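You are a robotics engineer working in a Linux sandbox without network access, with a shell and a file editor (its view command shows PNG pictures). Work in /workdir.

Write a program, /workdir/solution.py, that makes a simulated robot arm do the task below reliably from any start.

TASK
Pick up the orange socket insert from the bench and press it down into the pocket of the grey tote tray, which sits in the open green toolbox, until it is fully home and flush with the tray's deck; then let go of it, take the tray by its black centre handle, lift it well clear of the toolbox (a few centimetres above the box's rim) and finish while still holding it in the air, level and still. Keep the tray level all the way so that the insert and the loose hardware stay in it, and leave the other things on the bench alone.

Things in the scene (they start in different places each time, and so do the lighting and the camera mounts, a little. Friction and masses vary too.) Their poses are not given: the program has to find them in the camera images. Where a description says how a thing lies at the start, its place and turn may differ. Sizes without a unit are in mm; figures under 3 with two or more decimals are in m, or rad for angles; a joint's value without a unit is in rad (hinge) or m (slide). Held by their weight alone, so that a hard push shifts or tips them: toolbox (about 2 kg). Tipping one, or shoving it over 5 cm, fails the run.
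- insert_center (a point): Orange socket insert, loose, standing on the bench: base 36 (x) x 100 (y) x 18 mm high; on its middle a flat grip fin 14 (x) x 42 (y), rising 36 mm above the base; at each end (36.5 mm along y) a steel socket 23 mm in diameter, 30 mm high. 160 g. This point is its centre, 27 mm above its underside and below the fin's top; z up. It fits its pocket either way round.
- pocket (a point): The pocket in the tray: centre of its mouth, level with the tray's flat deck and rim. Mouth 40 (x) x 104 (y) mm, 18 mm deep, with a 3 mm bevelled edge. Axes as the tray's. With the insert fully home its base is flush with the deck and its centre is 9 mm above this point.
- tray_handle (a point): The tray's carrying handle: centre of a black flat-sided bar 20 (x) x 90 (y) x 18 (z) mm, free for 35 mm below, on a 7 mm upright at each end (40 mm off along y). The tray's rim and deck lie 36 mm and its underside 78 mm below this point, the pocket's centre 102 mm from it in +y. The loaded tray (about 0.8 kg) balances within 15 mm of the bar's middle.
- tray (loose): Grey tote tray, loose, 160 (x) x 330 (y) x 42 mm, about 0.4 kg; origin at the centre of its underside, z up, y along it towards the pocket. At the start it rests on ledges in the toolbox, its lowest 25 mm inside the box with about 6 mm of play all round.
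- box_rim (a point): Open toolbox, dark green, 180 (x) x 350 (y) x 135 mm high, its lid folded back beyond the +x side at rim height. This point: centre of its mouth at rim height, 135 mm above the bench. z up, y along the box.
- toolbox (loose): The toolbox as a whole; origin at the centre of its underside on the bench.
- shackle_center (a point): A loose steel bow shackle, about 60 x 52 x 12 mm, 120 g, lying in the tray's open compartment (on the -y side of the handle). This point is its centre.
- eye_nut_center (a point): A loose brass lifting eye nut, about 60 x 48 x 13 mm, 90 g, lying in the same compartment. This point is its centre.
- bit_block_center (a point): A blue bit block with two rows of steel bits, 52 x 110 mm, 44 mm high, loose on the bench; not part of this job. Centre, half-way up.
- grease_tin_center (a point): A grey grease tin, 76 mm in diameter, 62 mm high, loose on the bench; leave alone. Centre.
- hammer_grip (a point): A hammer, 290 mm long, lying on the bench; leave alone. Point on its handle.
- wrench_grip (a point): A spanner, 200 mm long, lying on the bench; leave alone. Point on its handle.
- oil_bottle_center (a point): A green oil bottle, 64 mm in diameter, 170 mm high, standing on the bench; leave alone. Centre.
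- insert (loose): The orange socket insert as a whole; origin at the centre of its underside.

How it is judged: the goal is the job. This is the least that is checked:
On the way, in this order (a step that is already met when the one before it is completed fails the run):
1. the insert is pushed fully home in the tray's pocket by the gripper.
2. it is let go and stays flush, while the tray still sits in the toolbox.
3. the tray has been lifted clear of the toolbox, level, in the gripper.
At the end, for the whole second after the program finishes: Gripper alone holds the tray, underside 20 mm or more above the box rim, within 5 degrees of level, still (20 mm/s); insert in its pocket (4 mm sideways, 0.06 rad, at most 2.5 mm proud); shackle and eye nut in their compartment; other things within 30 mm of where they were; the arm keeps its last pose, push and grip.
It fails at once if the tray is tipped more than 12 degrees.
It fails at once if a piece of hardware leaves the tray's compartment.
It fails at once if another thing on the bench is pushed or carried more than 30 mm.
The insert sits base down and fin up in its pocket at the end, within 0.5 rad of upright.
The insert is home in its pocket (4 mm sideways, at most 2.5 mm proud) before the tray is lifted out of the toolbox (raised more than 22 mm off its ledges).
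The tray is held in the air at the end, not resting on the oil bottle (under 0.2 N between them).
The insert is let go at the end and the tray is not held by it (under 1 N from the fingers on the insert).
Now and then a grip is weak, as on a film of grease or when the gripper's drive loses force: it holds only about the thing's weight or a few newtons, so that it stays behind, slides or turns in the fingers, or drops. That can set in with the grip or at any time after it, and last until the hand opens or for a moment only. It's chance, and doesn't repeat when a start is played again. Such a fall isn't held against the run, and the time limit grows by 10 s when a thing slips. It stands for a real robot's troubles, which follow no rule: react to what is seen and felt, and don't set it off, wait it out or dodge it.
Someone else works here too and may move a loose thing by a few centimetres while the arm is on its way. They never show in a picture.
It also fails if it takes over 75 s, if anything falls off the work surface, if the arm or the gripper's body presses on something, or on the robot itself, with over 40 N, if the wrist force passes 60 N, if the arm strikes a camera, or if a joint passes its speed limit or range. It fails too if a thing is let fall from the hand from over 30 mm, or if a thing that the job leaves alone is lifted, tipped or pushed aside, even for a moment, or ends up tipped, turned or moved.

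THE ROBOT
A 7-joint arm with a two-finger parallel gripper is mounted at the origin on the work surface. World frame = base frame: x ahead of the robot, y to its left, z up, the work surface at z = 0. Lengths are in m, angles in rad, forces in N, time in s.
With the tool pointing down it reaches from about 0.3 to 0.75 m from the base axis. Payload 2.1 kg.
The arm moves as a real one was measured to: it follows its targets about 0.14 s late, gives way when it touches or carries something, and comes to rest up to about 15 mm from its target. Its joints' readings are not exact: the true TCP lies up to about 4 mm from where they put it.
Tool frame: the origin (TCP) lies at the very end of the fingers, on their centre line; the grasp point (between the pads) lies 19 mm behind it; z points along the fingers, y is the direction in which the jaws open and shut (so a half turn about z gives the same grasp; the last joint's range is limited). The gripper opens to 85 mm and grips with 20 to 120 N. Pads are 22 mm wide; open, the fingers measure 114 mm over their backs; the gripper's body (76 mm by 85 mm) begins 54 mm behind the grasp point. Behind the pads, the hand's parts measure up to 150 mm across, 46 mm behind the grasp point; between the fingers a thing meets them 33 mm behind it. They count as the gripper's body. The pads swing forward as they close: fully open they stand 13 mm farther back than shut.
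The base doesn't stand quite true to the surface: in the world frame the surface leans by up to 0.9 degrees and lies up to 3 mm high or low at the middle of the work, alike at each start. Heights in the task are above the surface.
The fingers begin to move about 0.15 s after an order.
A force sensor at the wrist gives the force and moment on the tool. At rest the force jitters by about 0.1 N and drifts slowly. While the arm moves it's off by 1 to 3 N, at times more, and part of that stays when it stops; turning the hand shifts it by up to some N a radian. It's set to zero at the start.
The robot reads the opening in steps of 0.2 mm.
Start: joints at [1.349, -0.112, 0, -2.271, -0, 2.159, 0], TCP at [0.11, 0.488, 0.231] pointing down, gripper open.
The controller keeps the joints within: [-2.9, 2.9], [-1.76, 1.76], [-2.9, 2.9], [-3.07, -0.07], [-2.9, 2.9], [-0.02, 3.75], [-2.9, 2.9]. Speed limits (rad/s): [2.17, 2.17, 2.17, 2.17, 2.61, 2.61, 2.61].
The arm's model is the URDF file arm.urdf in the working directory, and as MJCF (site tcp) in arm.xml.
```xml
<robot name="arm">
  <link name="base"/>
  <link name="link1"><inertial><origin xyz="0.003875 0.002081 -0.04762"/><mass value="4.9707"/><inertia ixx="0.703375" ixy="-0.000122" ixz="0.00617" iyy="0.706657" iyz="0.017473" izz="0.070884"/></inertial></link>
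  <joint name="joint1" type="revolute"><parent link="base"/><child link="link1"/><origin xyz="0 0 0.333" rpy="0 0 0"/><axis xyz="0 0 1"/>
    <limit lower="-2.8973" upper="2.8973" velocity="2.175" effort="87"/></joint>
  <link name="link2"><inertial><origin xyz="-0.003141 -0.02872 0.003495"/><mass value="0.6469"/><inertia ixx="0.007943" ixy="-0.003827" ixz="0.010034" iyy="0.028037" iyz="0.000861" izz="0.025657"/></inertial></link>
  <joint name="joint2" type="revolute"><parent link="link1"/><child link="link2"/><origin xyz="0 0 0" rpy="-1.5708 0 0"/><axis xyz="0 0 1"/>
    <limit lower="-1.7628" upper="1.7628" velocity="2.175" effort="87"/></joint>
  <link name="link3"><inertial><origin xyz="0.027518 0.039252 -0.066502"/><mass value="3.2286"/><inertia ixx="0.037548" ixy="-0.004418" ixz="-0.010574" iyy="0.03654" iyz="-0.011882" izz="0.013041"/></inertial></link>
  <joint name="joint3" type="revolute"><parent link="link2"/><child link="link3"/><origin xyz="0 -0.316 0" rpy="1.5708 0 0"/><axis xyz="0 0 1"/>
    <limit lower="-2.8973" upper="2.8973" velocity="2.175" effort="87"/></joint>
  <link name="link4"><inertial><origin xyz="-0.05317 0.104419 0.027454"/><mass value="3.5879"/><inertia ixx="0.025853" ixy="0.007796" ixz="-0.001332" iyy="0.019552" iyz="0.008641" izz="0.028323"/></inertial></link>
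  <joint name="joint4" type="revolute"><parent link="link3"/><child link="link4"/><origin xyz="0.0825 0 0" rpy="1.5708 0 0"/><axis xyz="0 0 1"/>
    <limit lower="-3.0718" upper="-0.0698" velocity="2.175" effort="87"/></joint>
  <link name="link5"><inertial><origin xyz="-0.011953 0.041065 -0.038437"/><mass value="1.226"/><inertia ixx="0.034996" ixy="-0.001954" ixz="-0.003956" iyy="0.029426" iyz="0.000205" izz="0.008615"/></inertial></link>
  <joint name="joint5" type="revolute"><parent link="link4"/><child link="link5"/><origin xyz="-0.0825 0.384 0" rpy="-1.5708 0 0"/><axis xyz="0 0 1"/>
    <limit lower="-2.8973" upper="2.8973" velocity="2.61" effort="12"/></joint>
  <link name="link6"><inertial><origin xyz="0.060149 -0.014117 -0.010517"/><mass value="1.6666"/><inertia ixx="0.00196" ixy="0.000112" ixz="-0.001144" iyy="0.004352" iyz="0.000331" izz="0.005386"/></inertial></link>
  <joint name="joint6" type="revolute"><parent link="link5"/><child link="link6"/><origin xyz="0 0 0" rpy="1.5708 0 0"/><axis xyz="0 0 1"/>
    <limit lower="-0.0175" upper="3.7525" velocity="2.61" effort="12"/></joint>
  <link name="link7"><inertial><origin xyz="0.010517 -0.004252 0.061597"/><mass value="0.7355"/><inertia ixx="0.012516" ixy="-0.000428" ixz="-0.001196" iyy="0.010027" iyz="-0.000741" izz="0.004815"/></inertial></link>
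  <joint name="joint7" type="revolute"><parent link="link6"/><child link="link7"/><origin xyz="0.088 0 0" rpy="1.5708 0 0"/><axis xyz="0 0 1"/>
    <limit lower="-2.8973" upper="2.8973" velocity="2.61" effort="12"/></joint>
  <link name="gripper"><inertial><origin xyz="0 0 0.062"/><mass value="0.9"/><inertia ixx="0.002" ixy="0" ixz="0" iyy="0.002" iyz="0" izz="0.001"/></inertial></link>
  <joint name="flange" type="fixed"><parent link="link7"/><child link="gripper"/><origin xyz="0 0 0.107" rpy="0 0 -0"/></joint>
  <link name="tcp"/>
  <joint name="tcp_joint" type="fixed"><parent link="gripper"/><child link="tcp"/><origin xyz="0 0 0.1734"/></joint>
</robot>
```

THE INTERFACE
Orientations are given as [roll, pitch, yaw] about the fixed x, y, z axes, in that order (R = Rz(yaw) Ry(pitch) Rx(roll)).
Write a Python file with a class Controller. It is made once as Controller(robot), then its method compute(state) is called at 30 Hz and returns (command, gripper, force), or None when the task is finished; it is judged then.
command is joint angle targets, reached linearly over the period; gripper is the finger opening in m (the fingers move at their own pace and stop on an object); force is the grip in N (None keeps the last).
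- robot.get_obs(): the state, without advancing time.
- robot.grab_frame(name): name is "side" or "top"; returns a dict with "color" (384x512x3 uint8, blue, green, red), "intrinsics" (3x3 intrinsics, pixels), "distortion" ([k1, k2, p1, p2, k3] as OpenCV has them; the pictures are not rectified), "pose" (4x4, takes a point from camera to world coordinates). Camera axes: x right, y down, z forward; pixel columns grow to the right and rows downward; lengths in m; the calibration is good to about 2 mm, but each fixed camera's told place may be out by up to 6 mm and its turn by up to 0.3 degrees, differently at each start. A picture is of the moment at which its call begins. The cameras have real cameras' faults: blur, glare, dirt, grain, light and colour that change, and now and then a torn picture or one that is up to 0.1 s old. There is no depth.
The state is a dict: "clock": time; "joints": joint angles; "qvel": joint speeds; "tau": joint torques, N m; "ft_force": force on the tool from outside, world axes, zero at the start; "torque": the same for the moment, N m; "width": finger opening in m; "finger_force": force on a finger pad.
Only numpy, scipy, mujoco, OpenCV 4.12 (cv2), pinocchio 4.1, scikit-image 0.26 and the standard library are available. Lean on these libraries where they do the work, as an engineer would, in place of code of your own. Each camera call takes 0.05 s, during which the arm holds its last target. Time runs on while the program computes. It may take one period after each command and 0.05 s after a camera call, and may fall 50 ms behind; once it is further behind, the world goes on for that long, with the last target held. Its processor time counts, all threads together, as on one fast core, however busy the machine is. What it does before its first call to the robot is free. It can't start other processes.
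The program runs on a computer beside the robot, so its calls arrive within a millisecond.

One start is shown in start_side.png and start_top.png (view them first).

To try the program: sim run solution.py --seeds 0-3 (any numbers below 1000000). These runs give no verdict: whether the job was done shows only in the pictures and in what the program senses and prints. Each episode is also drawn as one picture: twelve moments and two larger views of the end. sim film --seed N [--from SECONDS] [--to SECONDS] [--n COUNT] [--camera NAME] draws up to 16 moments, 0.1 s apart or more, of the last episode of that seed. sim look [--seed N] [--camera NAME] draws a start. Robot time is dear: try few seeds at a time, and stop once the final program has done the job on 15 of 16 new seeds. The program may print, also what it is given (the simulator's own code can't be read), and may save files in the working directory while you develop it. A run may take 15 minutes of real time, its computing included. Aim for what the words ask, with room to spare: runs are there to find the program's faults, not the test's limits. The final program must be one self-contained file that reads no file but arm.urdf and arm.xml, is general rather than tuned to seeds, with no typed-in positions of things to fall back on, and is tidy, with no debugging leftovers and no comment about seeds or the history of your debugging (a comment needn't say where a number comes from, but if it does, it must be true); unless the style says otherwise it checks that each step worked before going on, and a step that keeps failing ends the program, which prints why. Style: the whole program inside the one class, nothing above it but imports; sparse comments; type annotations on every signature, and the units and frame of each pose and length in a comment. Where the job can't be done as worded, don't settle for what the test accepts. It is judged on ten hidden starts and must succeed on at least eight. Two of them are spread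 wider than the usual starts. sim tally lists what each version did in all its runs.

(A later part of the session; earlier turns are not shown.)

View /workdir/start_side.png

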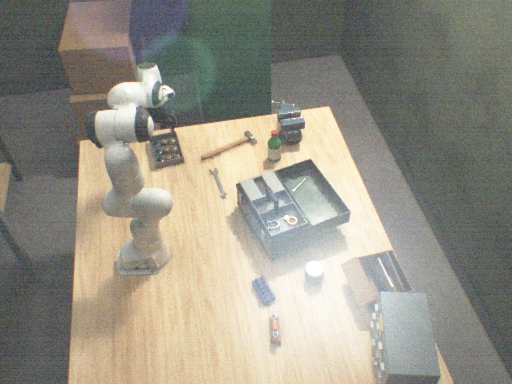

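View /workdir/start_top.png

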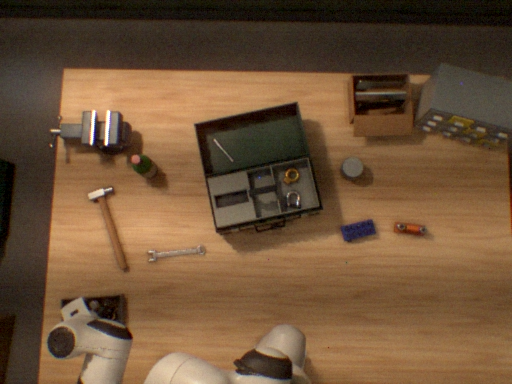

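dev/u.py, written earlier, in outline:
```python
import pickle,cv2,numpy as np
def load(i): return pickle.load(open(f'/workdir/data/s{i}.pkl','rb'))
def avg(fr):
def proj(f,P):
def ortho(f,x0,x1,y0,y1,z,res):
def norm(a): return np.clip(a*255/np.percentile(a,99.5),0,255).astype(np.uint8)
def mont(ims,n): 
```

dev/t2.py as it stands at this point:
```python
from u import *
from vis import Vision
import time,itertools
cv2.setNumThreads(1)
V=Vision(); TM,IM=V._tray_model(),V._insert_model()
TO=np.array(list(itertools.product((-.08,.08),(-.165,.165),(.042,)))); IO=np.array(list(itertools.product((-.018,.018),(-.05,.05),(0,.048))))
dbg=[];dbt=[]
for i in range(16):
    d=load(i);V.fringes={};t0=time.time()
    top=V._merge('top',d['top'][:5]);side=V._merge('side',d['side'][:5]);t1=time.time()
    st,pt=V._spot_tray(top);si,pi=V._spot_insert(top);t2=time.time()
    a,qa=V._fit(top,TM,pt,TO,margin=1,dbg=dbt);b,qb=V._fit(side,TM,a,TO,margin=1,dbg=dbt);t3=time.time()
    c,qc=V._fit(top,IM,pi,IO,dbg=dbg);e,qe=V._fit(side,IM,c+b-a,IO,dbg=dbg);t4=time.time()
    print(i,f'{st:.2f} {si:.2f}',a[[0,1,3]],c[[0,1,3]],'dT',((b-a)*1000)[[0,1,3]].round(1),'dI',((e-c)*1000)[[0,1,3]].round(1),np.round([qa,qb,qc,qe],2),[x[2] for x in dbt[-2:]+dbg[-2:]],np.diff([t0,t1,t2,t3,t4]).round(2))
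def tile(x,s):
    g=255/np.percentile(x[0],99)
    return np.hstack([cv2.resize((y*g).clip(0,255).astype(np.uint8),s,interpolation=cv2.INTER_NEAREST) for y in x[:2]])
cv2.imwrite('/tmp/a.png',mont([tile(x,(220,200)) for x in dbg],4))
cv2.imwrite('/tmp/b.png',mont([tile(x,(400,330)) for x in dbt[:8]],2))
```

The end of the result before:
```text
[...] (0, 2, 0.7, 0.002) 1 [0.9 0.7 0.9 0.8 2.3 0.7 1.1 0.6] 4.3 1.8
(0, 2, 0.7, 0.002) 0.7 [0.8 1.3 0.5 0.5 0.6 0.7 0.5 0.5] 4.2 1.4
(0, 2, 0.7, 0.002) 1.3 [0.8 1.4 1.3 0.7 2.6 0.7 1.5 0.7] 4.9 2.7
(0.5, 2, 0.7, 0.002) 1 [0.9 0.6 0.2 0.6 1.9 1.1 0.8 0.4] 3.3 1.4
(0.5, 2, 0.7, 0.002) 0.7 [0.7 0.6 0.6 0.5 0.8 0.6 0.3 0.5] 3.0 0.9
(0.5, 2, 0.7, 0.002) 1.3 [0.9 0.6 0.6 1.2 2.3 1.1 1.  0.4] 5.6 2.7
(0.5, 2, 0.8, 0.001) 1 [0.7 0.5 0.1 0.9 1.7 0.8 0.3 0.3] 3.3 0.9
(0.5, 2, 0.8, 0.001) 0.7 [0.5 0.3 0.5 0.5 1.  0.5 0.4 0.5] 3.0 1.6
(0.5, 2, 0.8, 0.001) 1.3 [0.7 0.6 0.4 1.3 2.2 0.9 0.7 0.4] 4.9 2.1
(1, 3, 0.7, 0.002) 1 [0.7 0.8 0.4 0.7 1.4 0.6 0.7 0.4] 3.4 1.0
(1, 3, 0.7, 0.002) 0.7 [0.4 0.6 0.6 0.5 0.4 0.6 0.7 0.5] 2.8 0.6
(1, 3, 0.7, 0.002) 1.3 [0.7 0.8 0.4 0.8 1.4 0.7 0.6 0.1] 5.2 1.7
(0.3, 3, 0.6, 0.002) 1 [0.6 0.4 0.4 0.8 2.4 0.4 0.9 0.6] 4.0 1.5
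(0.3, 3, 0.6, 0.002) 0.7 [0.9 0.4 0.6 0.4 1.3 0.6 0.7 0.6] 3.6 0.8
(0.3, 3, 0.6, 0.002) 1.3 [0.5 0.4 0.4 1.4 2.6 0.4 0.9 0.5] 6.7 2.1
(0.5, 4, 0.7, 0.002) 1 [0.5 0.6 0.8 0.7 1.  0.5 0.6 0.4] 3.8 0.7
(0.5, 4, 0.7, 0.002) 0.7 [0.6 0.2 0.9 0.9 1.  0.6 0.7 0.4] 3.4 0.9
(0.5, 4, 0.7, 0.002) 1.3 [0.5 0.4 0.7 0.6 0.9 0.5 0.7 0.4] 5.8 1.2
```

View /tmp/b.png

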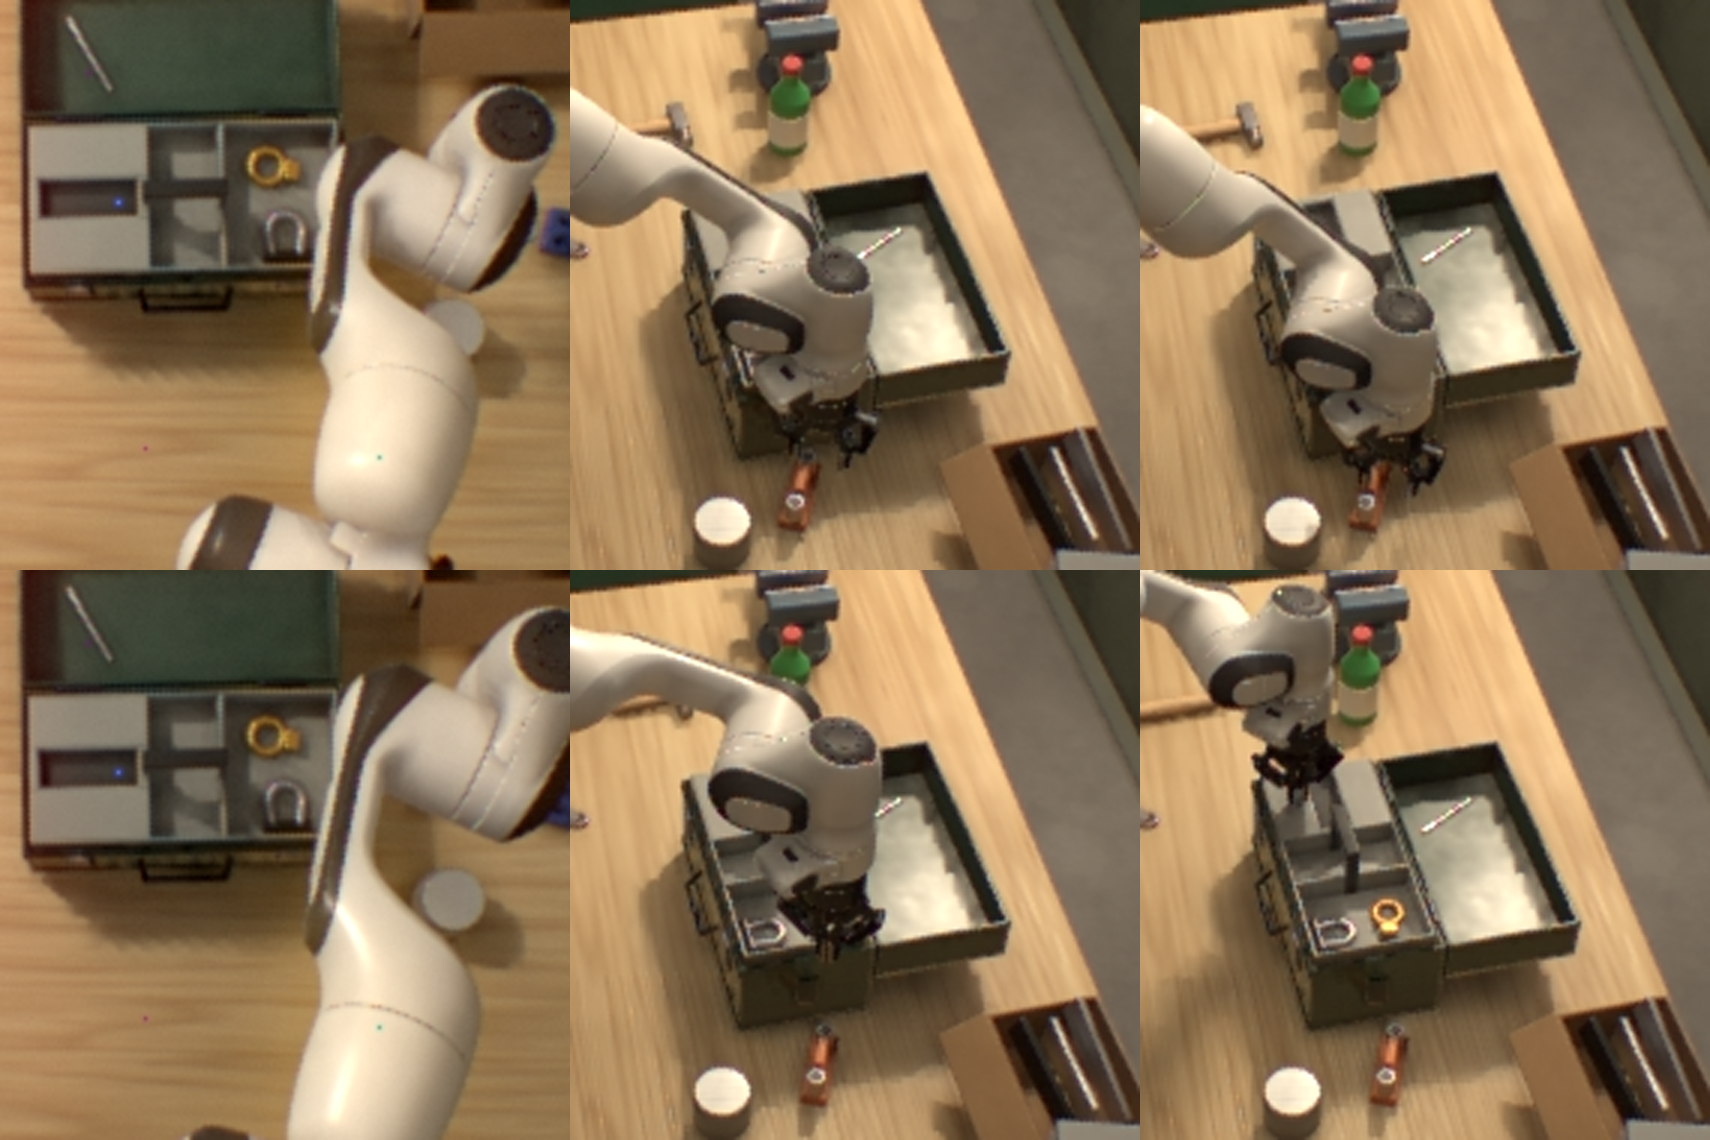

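```bash
cd /workdir; cat > solution.py <<'E'
import itertools
from collections import deque
from collections.abc import Generator, Sequence
from typing import Any

import cv2
import mujoco
import numpy as np
from scipy.spatial.transform import Rotation


class Controller:
    """Seats the socket insert in the tote tray, then lifts the tray out of the toolbox.

    Unless a comment says otherwise, lengths are in m, angles in rad and forces in N, and points
    and poses are in the world frame. A pose is [x, y, z, yaw, tilt], tilt being about its own
    x axis. A thing's pose is that of the centre of its underside. The hand's pose is that of the
    TCP, fingers down, with the jaws closing along the pose's x axis.
    """

    class Setback(Exception):
        """A step did not work, but may be tried again."""

    PERIOD = 1 / 30  # s
    TRIES = 4

    TRAY_Z = 0.110  # m above the bench: the tray's underside on its ledges
    DECK = 0.042  # m above the tray's underside
    POCKET_DEPTH = 0.018  # m
    POCKET = (0.0, 0.102, 0.024)  # m, tray frame: the pocket's floor
    LANDING = (-0.048, 0.102, 0.042)  # m, tray frame: clear deck beside the pocket
    HANDLE_GRIP = (0.0, 0.0, 0.056)  # m, tray frame: TCP with the bar between the pads
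    FIN_GRIP = 0.028  # m, insert frame: TCP height with the fin between the pads
    FIN, BAR, OPEN = 0.014, 0.020, 0.046  # m, finger openings
    TRAVEL_Z = 0.255  # m, world: TCP height at which a held insert clears the handle and bottle
    LIFT = 0.075  # m, world z: puts the tray's underside 50 mm above the rim
    TRAY_WEIGHT = 7.8  # N

    # The arm's own impedance and friction, identified from its joint torques (SI units).
    JOINT_STIFFNESS = np.diag([40.0, 30, 50, 25, 35, 25, 10])
    JOINT_DAMPING = np.diag([4.0, 6, 5, 5, 3, 2, 1])
    FLANGE_STIFFNESS = np.diag([400.0, 400, 400, 15, 15, 15])
    FLANGE_DAMPING = np.diag([37.0, 37, 37, 2, 2, 2])
    FRICTION = np.array([0.85, 1.45, 0.7, 0.9, 0.6, 0.5, 0.25])

    def __init__(self, robot: Any) -> None:
        cv2.setNumThreads(1)
        self.robot = robot
        self.model = mujoco.MjModel.from_xml_path("arm.xml")
        self.data = mujoco.MjData(self.model)
        self.tray_model, self.insert_model = self._model_tray(), self._model_insert()
        self.fringes: dict[str, dict] = {}
        self.skew = {"top": np.zeros(3), "side": np.zeros(3)}  # m, world: added to camera places
        self.state = robot.get_obs()
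        self.hand = self._hand_pose(self.state["joints"])  # measured pose
        self.goal = self.hand.copy()  # reference pose
        self.parked = self.hand.copy()  # pose clear of both cameras' view of the work
        self.plan = deque([np.array(self.state["joints"])] * 3, maxlen=3)  # rad, joint references
        self.trim = np.zeros(7)  # rad, the servo's integral
        self.yielding = False
        self.push = 0.0  # N, world z: force fed forward at the TCP
        self.wrenches: deque = deque(maxlen=6)  # N and N m, world axes
        self.tare = np.zeros(6)  # N and N m, world axes
        self.opening, self.grip = 0.085, 60.0  # m, N
        self.held: float | None = None  # m, width of the thing in the fingers
        self.tray, self.insert = np.zeros(5), np.zeros(5)  # poses
        self.insert_side: np.ndarray | None = None  # pose, as the side camera has it
        self.seated = False
        self.job = self._job()

    def compute(self, state: dict) -> tuple[np.ndarray, float, float] | None:
        self.state = state
        self.hand = self._hand_pose(state["joints"])
        self.wrenches.append(np.r_[state["ft_force"], state["torque"]])
        try:
            next(self.job)
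        except StopIteration:
            return None
        return self._servo(), self.opening, self.grip

    # ---- The job ----

    def _job(self) -> Generator:
        failures = {"seat the insert": 0, "lift the tray": 0}
        while True:
            try:
                self._survey()
                if not self.seated:
                    yield from self._pick_insert()
                    yield from self._seat_insert()
                yield from self._lift_tray()
                print("Done: the insert is home and the tray is held level above the toolbox.")
                return
            except self.Setback as setback:
                step = "lift the tray" if self.seated else "seat the insert"
                failures[step] += 1
                if failures[step] >= self.TRIES:
                    print(f"Giving up: could not {step} in {self.TRIES} tries: {setback}.")
                    return
                print(f"Trying again at {self.state['clock']:.1f} s: {setback}.")
            try:
                yield from self._withdraw()
            except self.Setback as setback:
                print(f"Giving up: could not draw the arm back: {setback}.")
                return

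    def _survey(self) -> None:
        """Find the tray and the insert in both cameras, with the arm parked."""
        top, side = self._look("top"), self._look("side")
        tray_top = self._find_tray(top, None)
        tray_side = self._find_tray(side, tray_top)
        # The cameras' places are known only roughly: make them agree on the tray.
        self.tray = tray_top + (tray_side - tray_top) * (0.45, 0.3, 0, 0.3, 0)
        for name, view, seen in (("top", top, tray_top), ("side", side, tray_side)):
            shift = (self.tray - seen)[:3]
            self.skew[name] += shift
            view["pose"][:3, 3] += shift

        spotted = self._spot_insert(top, None)
        eye, levels = top["pose"][:3, 3], [0.0]  # m, world z the insert may stand at
        x, y, _ = self._local(self.tray, eye + (spotted[:3] - eye) * (1 - self.TRAY_Z / eye[2]))
        if -0.09 < x < 0.27 and abs(y) < 0.175:
            levels = [self.TRAY_Z + z for z in (-0.012, 0.003, self.POCKET[2], self.DECK)]
        best = -np.inf
        for level in levels:
            guess = np.r_[(eye + (spotted[:3] - eye) * (1 - level / eye[2]))[:2], level, spotted[3:]]
            above, quality = self._fit_insert(top, guess)
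            beside, side_quality = self._fit_insert(side, above)
            apart = np.linalg.norm((above - beside)[:2])
            if quality > 0.5 and quality + side_quality - 20 * apart > best:
                best = quality + side_quality - 20 * apart
                agreed = side_quality > 0.5 and apart < 0.012
                self.insert = above + (beside - above) * (0.45, 0.3, 0, 0.4, 0) * agreed
                self.insert_side = beside if agreed else None
        if best == -np.inf:
            self.seated = False
            raise self.Setback("no upright insert can be seen")
        self.seated = self.seated and self._in_pocket(self.insert)

    def _pick_insert(self) -> Generator:
        self.opening, self.grip = self.OPEN, 60.0
        yield from self._travel(self._at(self.insert, (0, 0, 0)))
        for _ in range(self.TRIES):
            yield from self._move(self._at(self.insert, (0, 0, 0.105)))
            yield from self._settle()
            if not self._insert_moved():
                break
        else:
            raise self.Setback("the insert keeps moving")
        yield from self._move(self._at(self.insert, (0, 0, 0.068)))
        yield from self._settle()
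        if (yield from self._lower(self.insert[2] + self.FIN_GRIP, 0.04, 4.0)):
            raise self.Setback("the fingers met something on the way down to the fin")
        yield from self._grasp(self.FIN, "fin")
        yield from self._move(self._at(self.goal, (0, 0, 0.02)))
        yield from self._settle()

    def _insert_moved(self) -> bool:
        if self.insert_side is None:
            return False
        side = self._look("side")
        seen, quality = self._fit_insert(side, self._spot_insert(side, self.insert_side))
        if quality < 0.5:
            raise self.Setback("the insert is no longer where it was")
        change = seen - self.insert_side
        if np.linalg.norm(change[:2]) < 0.003 and abs(change[3]) < 0.06:
            return False
        self.insert, self.insert_side = self.insert + change, seen
        return True

    def _seat_insert(self) -> Generator:
        yield from self._travel(self._at(self.tray, self.LANDING))
        yield from self._settle()
        self.tray = self._find_tray(self._look("side"), self.tray)

        # Resting the insert on the deck gives the deck's height and puts the insert and the
        # pocket in one plane, where one picture gives their offset free of calibration errors.
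        landing = self._at(self.tray, np.add(self.LANDING, (0, 0, self.FIN_GRIP)))
        yield from self._move(self._at(landing, (0, 0, 0.022)))
        yield from self._settle()
        if not (yield from self._lower(landing[2] - 0.018, 0.02, 4.0)):
            raise self.Setback("the insert did not meet the deck")
        deck = self.hand[2]  # m, world: TCP height with the insert on the deck
        for _ in range(self.TRIES):
            yield from self._wait(0.15)
            side = self._look("side")
            self.tray = self._find_tray(side, self.tray)
            seen, quality = self._fit_insert(side, np.r_[self.hand[:2], self.TRAY_Z + self.DECK, self.hand[3], 0])
            if quality < 0.4:
                raise self.Setback("the insert cannot be seen upright in the fingers")
            across = self._turn(self.hand)[:, 0]  # world: the jaws centre the fin along this axis
            correction = across * (across @ (self.hand - seen)[:3])
            self.skew["side"] += correction
            self.skew["top"] += correction
            self.tray[:3] += correction
            seen[:3] += correction
            target = self._at(self.tray, self.POCKET)
            target[:3] = np.r_[(target + self.hand - seen)[:2], deck + 0.006]
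            yield from self._unload()
            yield from self._move(np.r_[self.goal[:2], target[2], self.goal[3:]])
            yield from self._move(target)
            yield from self._settle()
            yield from self._lower(deck - 0.03, 0.02, 8.0)
            if deck - self.hand[2] > 0.002:
                yield from self._lower(deck - 0.03, 0.02, 25.0)
                yield from self._wait(0.3)
            if deck - self.hand[2] > self.POCKET_DEPTH - 0.002:
                break
        else:
            raise self.Setback("the insert will not go home")
        yield from self._release()
        yield from self._move(np.r_[self.goal[:2], self.TRAVEL_Z, self.goal[3:]])
        yield from self._settle()
        side = self._look("side")
        self.tray = self._find_tray(side, self.tray)
        seen, quality = self._fit_insert(side, self._at(self.tray, self.POCKET))
        if quality < 0.4 or not self._in_pocket(seen):
            raise self.Setback("the insert did not stay in the pocket")
        self.seated = True

    def _in_pocket(self, insert: np.ndarray) -> bool:
        return bool(np.abs(self._local(self.tray, insert[:3]) - self.POCKET).max() < 0.006)

    def _lift_tray(self) -> Generator:
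        self.opening, self.grip = self.OPEN + 0.01, 110.0
        yield from self._travel(self._at(self.tray, self.HANDLE_GRIP))
        yield from self._settle()
        self.tray = self._find_tray(self._look("side"), self.tray)
        grip = self._at(self.tray, self.HANDLE_GRIP)
        yield from self._move(self._at(grip, (0, 0, 0.045)))
        yield from self._settle()
        if (yield from self._lower(grip[2], 0.04, 4.0)):
            raise self.Setback("the fingers met something on the way down to the handle")
        yield from self._grasp(self.BAR, "handle")
        start = self.hand.copy()
        for height in (0.012, self.LIFT):
            yield from self._move(self._at(start, (0, 0, height)), 0.05, self.TRAY_WEIGHT)
            yield from self._settle(False)
            self._check_tray(start)
        yield from self._wait(0.5)
        self._check_tray(start)

    def _check_tray(self, start: np.ndarray) -> None:
        """Check that the tray has come up level with the hand since the hand's pose start."""
        expected = self.tray + np.r_[(self.hand - start)[:3], 0, 0]
        box = [(self.tray_model["box"], self.tray)]
        seen, quality = self._fit(self._look("side"), self.tray_model["tray"], self.tray_model["hull"], expected, box, (0, 2, 3, 4), 1)

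    def _withdraw(self) -> Generator:
        if self.held:
            self.held = None
            yield from self._lower(0.0, 0.04, 12.0)
        yield from self._release()
        yield from self._travel(self.parked)
        yield from self._settle()

    # ---- Motion ----

    def _travel(self, pose: np.ndarray) -> Generator:
        """Go over everything to above the pose, with the last joint well within its range."""
        height = max(self.TRAVEL_Z, self.goal[2])  # m, world
        if self.goal[2] < self.TRAVEL_Z - 0.03:
            yield from self._move(np.r_[self.goal[:2], height, self.goal[3:]])
        wrist = np.arctan2(pose[1], pose[0]) - pose[3] + np.pi / 2  # rad, last joint
        options = [k * np.pi for k in range(-3, 4) if abs(wrist - k * np.pi) < 2.65]
        yaw = pose[3] + options[np.argmin(np.abs(wrist - np.array(options) - self.plan[-1][6]))]
        yield from self._move(np.r_[pose[:2], height, yaw, 0], 0.35)

    def _move(self, pose: np.ndarray, speed: float = 0.15, push: float = 0.0) -> Generator:
        """Minimum-jerk move about the base axis at a mean speed in m/s; stops at a knock."""
        start, end = (np.r_[np.hypot(*p[:2]), np.arctan2(p[1], p[0]), p[2:4]] for p in (self.goal, pose))
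        step = end - start
        swing = max(abs(step[1]), abs(step[1] - step[3]))
        duration = max(0.45, 0.25 + np.linalg.norm((pose - self.goal)[:3]) / speed, swing / 0.8)  # s
        first_push, self.yielding = self.push, False
        for u in np.linspace(0, 1, round(duration / self.PERIOD) + 1)[1:]:
            blend = u**3 * (10 - 15 * u + 6 * u * u)
            radius, azimuth, z, yaw = start + step * blend
            self.goal = np.array([radius * np.cos(azimuth), radius * np.sin(azimuth), z, yaw, 0])
            self.push = first_push + (push - first_push) * blend
            yield from self._tick()
            if np.linalg.norm(self._load(2)[:3]) > 22:
                self.goal = np.r_[self.hand[:4], 0]
                raise self.Setback("the hand ran into something")

    def _lower(self, floor: float, speed: float, force: float) -> Generator:
        """Go down at a speed in m/s to the world height floor; True if the force is met first."""
        while self._load(2)[2] < force:
            self.yielding = self.yielding or self._load(2)[2] > 2.5
            if self.hand[2] < floor + 0.001 and self.goal[2] <= floor:
                return False
            if self.yielding and self.hand[2] - self.goal[2] > 0.002:
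                self.push -= 25 * self.PERIOD
            elif self.goal[2] > floor:
                self.goal[2] = max(floor, self.goal[2] - speed * self.PERIOD)
            else:
                self.yielding = False
            if self.push < -50:
                raise self.Setback("the arm is blocked")
            yield from self._tick()
        self.yielding = True
        return True

    def _unload(self) -> Generator:
        self.goal = np.r_[self.hand[:4], 0]
        self.plan.extend([self._joints_for(self.goal)] * 3)
        for self.push in np.linspace(self.push, 0, 6):
            yield from self._tick()

    def _settle(self, tare: bool = True) -> Generator:
        yield from self._wait(0.25)
        for _ in range(30):
            if np.linalg.norm((self.goal - self.hand)[:3]) < 0.0008:
                break
            yield from self._tick()
        if tare:
            self.tare = np.mean(self.wrenches, 0)

    def _wait(self, seconds: float) -> Generator:
        for _ in range(round(seconds / self.PERIOD)):
            yield from self._tick()

    def _tick(self) -> Generator:
        yield
        if self.held and self.state["width"] < self.held - 0.005:
            self.held = None
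            raise self.Setback("the load slipped out of the fingers")

    def _grasp(self, width: float, name: str) -> Generator:
        """Close on a part of the given width in m."""
        yield from self._wait(0.2)
        self.opening, self.yielding = 0.0, True
        yield from self._wait(0.8)
        if abs(self.state["width"] - width) > 0.004:
            raise self.Setback(f"the fingers closed to {self.state['width'] * 1000:.0f} mm, not on the {name}")
        self.held = width
        yield from self._unload()

    def _release(self) -> Generator:
        self.held = None
        yield from self._unload()
        self.opening = self.OPEN
        yield from self._wait(0.55)

    def _load(self, count: int = 6) -> np.ndarray:
        """Force and moment on the tool (N and N m, world axes) over the last readings."""
        return np.mean(list(self.wrenches)[-count:], 0) - self.tare

    def _servo(self) -> np.ndarray:
        """Joint targets that make the soft, sticky arm follow the reference pose."""
        self.plan.append(self._joints_for(self.goal))
        older, old, new = self.plan
        speed, accel = (new - old) / self.PERIOD, (new - 2 * old + older) / self.PERIOD**2
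        error = (older + old) / 2 - self.state["joints"]
        if not self.yielding:
            self.trim = np.clip(self.trim + 3.0 * self.PERIOD * error, -0.06, 0.06)
        self.data.qpos[:] = self.state["joints"]
        mujoco.mj_fwdPosition(self.model, self.data)
        flange, torque = np.zeros((6, 7)), np.zeros(7)
        mujoco.mj_jacBody(self.model, self.data, flange[:3], flange[3:], self.model.body("gripper").id)
        mujoco.mj_mulM(self.model, self.data, torque, np.clip(accel, -4, 4))
        torque += (self.JOINT_DAMPING + flange.T @ self.FLANGE_DAMPING @ flange) @ speed
        torque += 0.7 * self.FRICTION * np.tanh(speed / 0.01 + error / 0.002) + flange[2] * self.push
        stiffness = self.JOINT_STIFFNESS + flange.T @ self.FLANGE_STIFFNESS @ flange
        command = new + self.trim + 0.5 * error + np.linalg.solve(stiffness, torque)
        return np.clip(command, self.model.jnt_range[:, 0] + 0.03, self.model.jnt_range[:, 1] - 0.03)

    def _tool(self, joints: np.ndarray) -> tuple[np.ndarray, np.ndarray]:
        """The TCP's place (m) and axes in the world frame."""
        self.data.qpos[:] = joints
        mujoco.mj_kinematics(self.model, self.data)
        return self.data.site("tcp").xpos.copy(), self.data.site("tcp").xmat.reshape(3, 3).copy()

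    def _hand_pose(self, joints: np.ndarray) -> np.ndarray:
        place, axes = self._tool(joints)
        nominal = joints[0] + joints[2] - joints[6] + np.pi / 2  # rad, picks the yaw's branch
        yaw = np.arctan2(axes[1, 0], axes[0, 0]) + np.pi / 2
        return np.r_[place, nominal + (yaw - nominal + np.pi) % (2 * np.pi) - np.pi, 0]

    def _joints_for(self, pose: np.ndarray) -> np.ndarray:
        wanted = Rotation.from_euler("xyz", [np.pi, 0, pose[3] - np.pi / 2]).as_matrix()
        joints, jacobian = self.plan[-1].copy(), np.zeros((6, 7))
        for _ in range(3):
            place, axes = self._tool(joints)
            mujoco.mj_comPos(self.model, self.data)
            mujoco.mj_jacSite(self.model, self.data, jacobian[:3], jacobian[3:], self.model.site("tcp").id)
            jacobian[:, 2] = 0  # the elbow stays upright
            error = np.r_[pose[:3] - place, Rotation.from_matrix(wanted @ axes.T).as_rotvec()]
            joints += np.linalg.solve(jacobian.T @ jacobian + 1e-4 * np.eye(7), jacobian.T @ error)
        return joints

    # ---- Frames ----

    @staticmethod
    def _turn(pose: np.ndarray) -> np.ndarray:
        return Rotation.from_euler("xz", [pose[4], pose[3]]).as_matrix()

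    def _world(self, pose: np.ndarray, points: Sequence) -> np.ndarray:
        return pose[:3] + np.asarray(points) @ self._turn(pose).T

    def _local(self, pose: np.ndarray, point: np.ndarray) -> np.ndarray:
        return (point - pose[:3]) @ self._turn(pose)

    def _at(self, pose: np.ndarray, offset: Sequence) -> np.ndarray:
        """Level pose at an offset (m) in the pose's frame, the way round nearest the hand's."""
        yaw = self.goal[3] + (pose[3] - self.goal[3] + np.pi / 2) % np.pi - np.pi / 2
        return np.r_[self._world(pose, offset), yaw, 0]

    # ---- Vision ----

    def _look(self, name: str) -> dict:
        """A camera's view with little noise and no colour fringes, and a mask of the hand."""
        frames = [self.robot.grab_frame(name) for _ in range(5)]
        stack = np.array([frame["color"] for frame in frames])
        image = (stack.sum(0, np.float32) - stack.max(0) - stack.min(0)) / (len(frames) - 2)
        if name not in self.fringes:
            self.fringes[name] = self._measure_fringes(image)
        for channel, warp in self.fringes[name].items():
            image[..., channel] = cv2.warpAffine(
                image[..., channel], warp, image.shape[1::-1],
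                flags=cv2.INTER_CUBIC | cv2.WARP_INVERSE_MAP, borderMode=cv2.BORDER_REPLICATE)
        view = {**frames[0], "color": image.clip(0, 255), "pose": np.array(frames[0]["pose"])}
        view["pose"][:3, 3] += self.skew[name]
        view["clear"] = np.ones(image.shape[:2], np.uint8)
        half = self.state["width"] * 500
        # mm, hand frame: x, y and z spans of a pad, its links, the knuckles, the body and the wrist
        parts = [((half, half + 11), (-12, 12), (0, 38)), ((half, half + 30), (-15, 15), (36, 60)),
                 ((0, 68), (-20, 20), (56, 90)), ((0, 45), (-42, 42), (73, 175)),
                 ((0, 70), (-70, 70), (175, 380))]
        for spans, sign in itertools.product(parts, (-1, 1)):
            pixels = self._project(view, self._world(self.hand, self._corners(*spans) * (sign, 1, 1)))
            cv2.fillConvexPoly(view["clear"], cv2.convexHull(np.round(pixels).astype(np.int32)), 0)
        return view

    @staticmethod
    def _measure_fringes(image: np.ndarray) -> dict:
        """Affine maps (pixels) that lay the blue and red channels on the green one."""
        detail, warps = cv2.split(image - cv2.GaussianBlur(image, (0, 0), 2)), {}
        for channel in (0, 2):
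            try:
                warps[channel] = cv2.findTransformECC(
                    detail[1], detail[channel], np.eye(2, 3, dtype=np.float32), cv2.MOTION_AFFINE,
                    (cv2.TERM_CRITERIA_COUNT | cv2.TERM_CRITERIA_EPS, 8, 1e-4), None, 1)[1]
            except cv2.error:
                continue
        return warps

    @staticmethod
    def _project(view: dict, points: np.ndarray) -> np.ndarray:
        """Pixels of world points (m)."""
        local = (points - view["pose"][:3, 3]) @ view["pose"][:3, :3]
        x, y = local[..., 0] / local[..., 2], local[..., 1] / local[..., 2]
        k1, k2, p1, p2, k3 = view["distortion"]
        r2 = x * x + y * y
        gain = 1 + r2 * (k1 + r2 * (k2 + r2 * k3))
        u = x * gain + 2 * p1 * x * y + p2 * (r2 + 2 * x * x)
        v = y * gain + 2 * p2 * x * y + p1 * (r2 + 2 * y * y)
        return np.stack([u, v], -1) @ view["intrinsics"][:2, :2].T + view["intrinsics"][:2, 2]

    def _find_tray(self, view: dict, near: np.ndarray | None) -> np.ndarray:
        """Pose of the tray on its ledges, near a pose or anywhere within reach."""
        y, x = np.meshgrid(*[np.arange(-200, 201, 4)] * 2)  # mm, tray frame
        x = np.abs(x)
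        deck = (x < 78) & (y > 40) & (y < 163) & ~((x < 22) & (y < 156))
        pocket = (x < 19) & (y > 50) & (y < 154)
        gap = (x < 92) & (np.abs(y) < 177) & ~((x < 82) & (np.abs(y) < 167))
        template = deck / deck.sum() - 0.5 * pocket / pocket.sum() - 0.5 * gap / gap.sum()
        brightness = np.log(view["color"][..., 0] + 8)
        guesses = [self._match(view, brightness, template, self.TRAY_Z, self.DECK, near, np.pi)]
        model = self.tray_model
        fits = [self._fit(view, model["box"] + model["tray"], model["hull"], guess, [], (0, 1, 3), 1)
                for guess in guesses + ([] if near is None else [near])]
        pose, quality = fits[np.argmax([fit[1] for fit in fits])]
        if quality < 0.2:
            raise self.Setback("the tray cannot be seen")
        return pose

    def _spot_insert(self, view: dict, near: np.ndarray | None) -> np.ndarray:
        """Rough pose of the orange insert, near a pose or anywhere within reach."""
        redness = np.log((view["color"][..., 2] + 8) / (view["color"][..., 1] + 8))
        usual = cv2.medianBlur(np.clip(redness * 128 + 64, 0, 255).astype(np.uint8), 51)
        usual = np.maximum(usual, np.median(usual[usual > np.median(usual)])) / 128 - 0.5
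        x, y = np.abs(np.mgrid[-76:77:4, -76:77:4])  # mm, insert frame
        body = (x <= 18) & (y <= 50) & (np.hypot(x, y - 36.5) > 9)
        ring = (x <= 34) & (y <= 64) & ~((x <= 22) & (y <= 54))
        template = body / body.sum() - ring / ring.sum()
        level = 0.0 if near is None else near[2]
        return self._match(view, np.clip(redness - usual, 0, 0.4), template, level, 0.025, near, np.pi / 2)

    def _match(self, view: dict, feature: np.ndarray, template: np.ndarray, level: float,
               rise: float, near: np.ndarray | None, turn: float) -> np.ndarray:
        """Best pose at world height level for a 4 mm grid template lying rise (m) above it."""
        cell, middle = 0.004, len(template) // 2
        if near is None:
            centre, reach, yaws = (0.5, 0.0), (0.32, 0.65), np.arange(-turn, turn, 0.08)
        else:
            centre, reach, yaws = near[:2], (0.07, 0.07), near[3] + np.arange(-7, 8) * 0.06
        xs, ys = (c + np.arange(-r - middle * cell, r + middle * cell, cell) for c, r in zip(centre, reach))
        grid = np.stack(np.broadcast_arrays(xs[:, None], ys, level + rise), -1)
        plan = cv2.remap(feature.astype(np.float32), self._project(view, grid).astype(np.float32), None,
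                         cv2.INTER_LINEAR, borderMode=cv2.BORDER_REPLICATE)
        results = []
        for yaw in yaws:
            spin = cv2.getRotationMatrix2D((middle, middle), np.degrees(yaw), 1)
            turned = cv2.warpAffine(template.astype(np.float32), spin, template.shape)
            _, score, _, (j, i) = cv2.minMaxLoc(cv2.matchTemplate(plan, turned, cv2.TM_CCORR))
            results.append((score, xs[i + middle], ys[j + middle], level, yaw, 0.0))
        return np.array(max(results)[1:])

    def _fit_insert(self, view: dict, guess: np.ndarray) -> tuple[np.ndarray, float]:
        scenery = [(self.tray_model["box"] + self.tray_model["tray"], self.tray)] if guess[2] > 0.05 else []
        sunk = abs(guess[2] - self.TRAY_Z - self.POCKET[2]) < 0.003
        faces = self.insert_model["sunk" if sunk else "free"]
        return self._fit(view, faces, self.insert_model["hull"], guess, scenery, (0, 1, 3), 3)

    def _fit(self, view: dict, faces: list, hull: np.ndarray, guess: np.ndarray, scenery: list,
             free: tuple, margin: int) -> tuple[np.ndarray, float]:
        """Refine a pose's free entries by drawing the model and comparing it with the picture.

        Face colours are solved for, so the lighting need not be known. Pixels count up to margin
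        beyond the hull (m, the thing's frame). Also returns the share of the contrast explained.
        """
        pose, eye, fine = np.array(guess, float), view["pose"][:3, 3], 4
        outline, size = self._project(view, self._world(pose, hull)), view["clear"].shape[::-1]
        low = np.clip(outline.min(0) - margin - 6, 0, size).astype(int)
        high = np.clip(outline.max(0) + margin + 7, 0, size).astype(int)
        (width, height), crop = high - low, np.s_[low[1]:high[1], low[0]:high[0]]
        if min(width, height) < 12:
            return pose, 0.0

        drawn = []
        for group, at in [(faces, pose), *scenery]:
            viewpoint = self._local(at, eye)
            for layer, name, corners, normal, anchor in group:
                if normal @ (viewpoint - corners[0]) > 0:
                    depth = -np.hypot(*(viewpoint - anchor)[:2])
                    points = corners if at is pose else self._world(at, corners)
                    drawn.append((layer, depth, len(drawn), name, points, at is pose))
        _, _, _, names, polygons, moves = zip(*sorted(drawn))
        labels = np.unique(names, return_inverse=True)[1] + 1  # 0 is the background
        count, lengths = labels.max() + 1, [len(polygon) for polygon in polygons]
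        points, moving = np.vstack(polygons), np.repeat(moves, lengths)[:, None]
        cells = (np.arange(height * fine)[:, None] // fine * width + np.arange(width * fine) // fine) * count

        def cover(at: np.ndarray) -> np.ndarray:
            pixels = self._project(view, np.where(moving, self._world(at, points), points))
            pixels = np.round(((pixels - low + 0.5) * fine - 0.5) * 16).astype(np.int32)
            canvas = np.zeros(cells.shape, np.uint8)
            for polygon, label in zip(np.split(pixels, np.cumsum(lengths)[:-1]), labels):
                cv2.fillConvexPoly(canvas, polygon, int(label), cv2.LINE_8, 4)
            hits = np.bincount((cells + canvas).ravel(), minlength=width * height * count)
            return hits.astype(np.float32).reshape(height, width, count) / fine**2

        clear = view["clear"][crop].astype(np.float32)[..., None]
        nearby = cv2.GaussianBlur(clear, (0, 0), 3)[..., None] + 1e-6

        def detail(image: np.ndarray, blur: float) -> np.ndarray:
            image = cv2.GaussianBlur(image, (0, 0), blur)
            return (image - 0.9 * cv2.GaussianBlur(image * clear, (0, 0), 3) / nearby).reshape(width * height, -1)

        target, weight = detail(view["color"][crop], 0.1), np.ones(width * height)
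        arc = 0.001 / np.abs(hull).max()  # rad that move the thing's end by 1 mm
        steps = np.diag([0.001, 0.001, 0.001, arc, arc])[list(free)]
        for _ in range(14):
            mask = np.zeros((height, width), np.uint8)
            outline = cv2.convexHull(np.round(self._project(view, self._world(pose, hull)) - low).astype(np.int32))
            cv2.polylines(cv2.fillConvexPoly(mask, outline, 1), [outline], True, 1, 2 * margin + 1)
            use = (mask * view["clear"][crop]).ravel() > 0
            if use.sum() < 100:
                return pose, 0.0
            basis = detail(cover(pose), 0.7)
            weighted = basis[use].T * weight[use]
            colours = np.linalg.solve(weighted @ basis[use] + 0.01 * np.eye(count),
                                      weighted @ target[use] + 0.01 * view["color"][crop].mean((0, 1)))
            error = target - basis @ colours
            # Whitening plays down shadows and wood grain, which change brightness but not hue.
            spread = np.cov(error[use].T, aweights=weight[use])
            whiten = np.linalg.cholesky(np.linalg.inv(spread + (0.01 * np.trace(spread) + 0.1) * np.eye(3)))
            error, colours = error @ whiten, (colours @ whiten).astype(np.float32)
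            weight = 1 / (1 + (error**2).sum(1) / 6)
            root = np.sqrt(weight[use, None])
            slopes = [detail((cover(pose + step) - cover(pose - step)) @ colours / 2, 0.7)[use] * root for step in steps]
            change = np.linalg.lstsq(np.reshape(slopes, (len(steps), -1)).T, (error[use] * root).ravel(), rcond=None)[0]
            pose += np.clip(1.5 * change, -3, 3) @ steps
            if np.abs(change).max() < 0.1:
                break
        contrast = (target[use] - target[use].mean(0)) @ whiten
        return pose, float(1 - np.log1p((error[use]**2).sum(1) / 6).sum() / np.log1p((contrast**2).sum(1) / 6).sum())

    # ---- Shapes: sizes in mm in the thing's own frame, faces in m; higher layers hide lower ----

    @staticmethod
    def _corners(x: tuple, y: tuple, z: tuple) -> np.ndarray:
        return np.array(list(itertools.product(x, y, z))) / 1000

    @staticmethod
    def _prism(layer: int, name: str, outline: np.ndarray, z: tuple, top_layer: int = 0) -> list:
        lower, upper = (np.c_[outline, np.full(len(outline), level)] / 1000 for level in z)
        faces = [(top_layer or layer, name, upper, np.array([0, 0, 1]), upper.mean(0))]
        for i in range(len(outline) if z[1] > z[0] else 0):
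            side = np.array([lower[i - 1], lower[i], upper[i], upper[i - 1]])
            normal = np.cross(side[1] - side[0], (0, 0, 1))
            faces.append((layer, f"{name} {4 * i // len(outline)}", side, normal, upper.mean(0)))
        return faces

    def _block(self, layer: int, name: str, x: tuple, y: tuple, z: tuple, top_layer: int = 0) -> list:
        outline = np.array([(x[0], y[0]), (x[1], y[0]), (x[1], y[1]), (x[0], y[1])])
        return self._prism(layer, name, outline, z, top_layer)

    def _model_tray(self) -> dict:
        box = self._block(0, "lid", (90, 270), (-175, 175), (-15, 25))
        box += self._block(1, "box", (-90, 90), (-175, 175), (-110, 25))
        tray = self._block(2, "floor", (-80, 80), (-165, -40), (3, 3))
        tray += self._block(2, "well", (-80, 80), (-40, 38), (3, 3))
        for x, y in (((-80, 80), (38, 165)), ((-80, 80), (-41.5, -38.5)),
                     ((-80, -77), (-165, 38)), ((77, 80), (-165, 38))):
            tray += self._block(3, "tray", x, y, (3, 42), 6)
        tray += self._block(4, "tray", (-80, 80), (-165, -162), (3, 42), 6)
        tray += self._block(7, "pocket", (-20, 20), (50, 154), (42, 42))
        for y in ((36.5, 43.5), (-43.5, -36.5)):
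            tray += self._block(9, "handle", (-8, 8), y, (42, 69))
        tray += self._block(10, "handle", (-10, 10), (-45, 45), (69, 87))
        rim = []
        for x, y in (((-90, -80), (-175, 175)), ((80, 90), (-175, 175)), ((-90, 90), (-175, -165))):
            rim += self._block(5, "box", x, y, (25, 25))
        return {"box": box + rim, "tray": tray, "hull": self._corners((-80, 80), (-165, 165), (42,))}

    def _model_insert(self) -> dict:
        upper = self._block(9, "fin", (-7, 7), (-21, 21), (18, 54))
        angles = np.arange(12) * np.pi / 6
        circle = np.c_[np.cos(angles), np.sin(angles)]
        for y in (-36.5, 36.5):
            upper += self._prism(9, "socket", 11.5 * circle + (0, y), (18, 48))
            upper += self._prism(9, "bore", 7 * circle + (0, y), (48, 48))
        return {"free": self._block(8, "base", (-18, 18), (-50, 50), (0, 18)) + upper,
                "sunk": self._block(8, "base", (-18, 18), (-50, 50), (18, 18)) + upper,
                "hull": self._corners((-18, 18), (-50, 50), (0, 48))}
E
cat > dev/wrap.py <<'E'


import pickle as _pk, hashlib as _h, sys as _sys
_Base = Controller
class _Rec:
    def __init__(s, r): s.r = r; s.frames = []
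    def get_obs(s): return s.r.get_obs()
    def grab_frame(s, n):
        f = s.r.grab_frame(n); s.frames.append(f); return f
class Controller(_Base):
    def __init__(s, robot):
        s.log = []; s.looks = []; s.fits = []; s.ev = []
        super().__init__(_Rec(robot))
    def say(s, *a):
        s.ev.append(f"{s.state['clock']:5.1f} " + ' '.join(str(x) for x in a))
    def compute(s, st):
        r = super().compute(st)
        s.log.append(dict(st, goal=s.goal.copy(), hand=s.hand.copy(), push=s.push, tare=s.tare.copy(), trim=s.trim.copy(), tilt=s._tool(st['joints'])[1][:2, 2]))
        if r is None or (st['clock'] > 72 and not hasattr(s, 'dumped')):
            s.dumped = 1
            h = _h.md5(s.robot.frames[0]['pose'].tobytes()).hexdigest()[:6]
            _pk.dump((s.log, s.looks, s.fits, s.ev), open(f'data/r_{h}.pkl', 'wb')); print('log', h)
        return r
    def _look(s, n):
        v = super()._look(n)
        s.looks.append(dict(v, color=v['color'].astype(np.float16), pose=v['pose'].copy(), t=s.state['clock'], name=n, hand=s.hand.copy(), tray=s.tray.copy(), width=s.state['width'])); v['i'] = len(s.looks) - 1
        return v
    def _fit(s, view, faces, hull, guess, *a):
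        p, q = super()._fit(view, faces, hull, guess, *a)
        s.fits.append((view['i'], hull, guess.copy(), p.copy(), q, view['pose'].copy()))
        s.say('fit', view['i'], s.looks[view['i']]['name'], 'insert' if np.abs(hull).max() < .1 else 'tray', (p * 1e3).round(1), 'moved', ((p - guess) * 1e3).round(1), f'q={q:.2f}')
        return p, q
    def _lower(s, *a, **k):
        r = yield from super()._lower(*a, **k)
        s.say('lower', np.round(a, 3), r, (s.hand * 1e3).round(1), s._load(2).round(2), 'push', round(s.push, 1)); return r
    def _settle(s, *a, **k):
        yield from super()._settle(*a, **k)
        s.say('settle', (s.hand * 1e3).round(1), 'err', ((s.hand - s.goal) * 1e3).round(1)[:4], np.mean(s.wrenches, 0).round(2), 'load', s._load().round(3), 'w', s.state['width'], round(s.state['finger_force'], 1))
np.set_printoptions(suppress=True, linewidth=200)
E
cat > dev/go.sh <<'E'
#!/bin/bash
cd /workdir; cat solution.py dev/wrap.py > dev/logged.py; sim run dev/logged.py --seeds $1
E
cat > dev/show.py <<'E'
from u import *
import sys
L,looks,fits,ev=pickle.load(open(f'/workdir/data/r_{sys.argv[1]}.pkl','rb'))
a,b=(map(float,sys.argv[2:4])) if len(sys.argv)>2 else (0,99)
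print('\n'.join(e for e in ev if a<=float(e[:5])<=b))
L=[l for l in L if a<=l['clock']<=b];g=lambda k:np.array([l[k] for l in L]);t=g('clock')
plot(t,[('z',np.c_[g('hand')[:,2],g('goal')[:,2]]),('err mm',((g('hand')-g('goal'))[:,:3]*1e3).clip(-8,8)),('F,push',np.c_[g('ft_force'),g('push')]),('M',g('torque').clip(-.6,.6)),('w',g('width')),('ff',g('finger_force'))],'/tmp/a.png',H=190)
ims=[]
for i,v in enumerate(looks):
    F=[f for f in fits if f[0]==i]
    if not a<=v['t']<=b or not F: continue
    im=v['color'].astype(np.float32);c=proj(v,F[-1][3][:3]+[0,0,.03]);x0,y0=np.clip(c-60,0,[392,264]).astype(int)
    im=cv2.resize(norm(im[y0:y0+120,x0:x0+120]),None,fx=4,fy=4,interpolation=cv2.INTER_CUBIC)
    cs=cv2.findContours(cv2.resize(1-v['clear'][y0:y0+120,x0:x0+120],None,fx=4,fy=4,interpolation=0),1,1)[0];cv2.drawContours(im,cs,-1,(255,200,0),1)
    from scipy.spatial.transform import Rotation as R
    for _,hull,gs,p,q,T in F:
        h=hull.copy()
        if len(h)==8:h=h[::2]+[0,0,.018]
        uv=proj(dict(v,pose=T),p[:3]+R.from_euler('xz',[p[4],p[3]]).apply(h[[0,1,3,2]]))
        cv2.polylines(im,[((uv-[x0,y0]+.5)*4).astype(np.int32)],True,(0,255,0),1)
    cv2.putText(im,f"{i} {v['t']:.1f}",(5,20),0,.6,(255,255,255),2);ims.append(im)
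if ims:cv2.imwrite('/tmp/b.png',mont(ims,4))
E
chmod +x dev/go.sh; dev/go.sh 3
```

```text
seed 3: ran (8.58 s, 0.88 s of it while the program computed)
  peaks (forces smoothed over 0.04 s; joint_speed as a share of its limit): {'wrist_N': 1.28, 'joint_speed': 0.11}
  printed:
    Trying again at 0.0 s: the tray cannot be seen.
    Trying again at 2.3 s: the tray cannot be seen.
    Trying again at 4.5 s: the tray cannot be seen.
    Giving up: could not seat the insert in 4 tries: the tray cannot be seen.
    log bbf382
seed 3 drawn, picture: /workdir/pics/film_18_3.png
1 run
```

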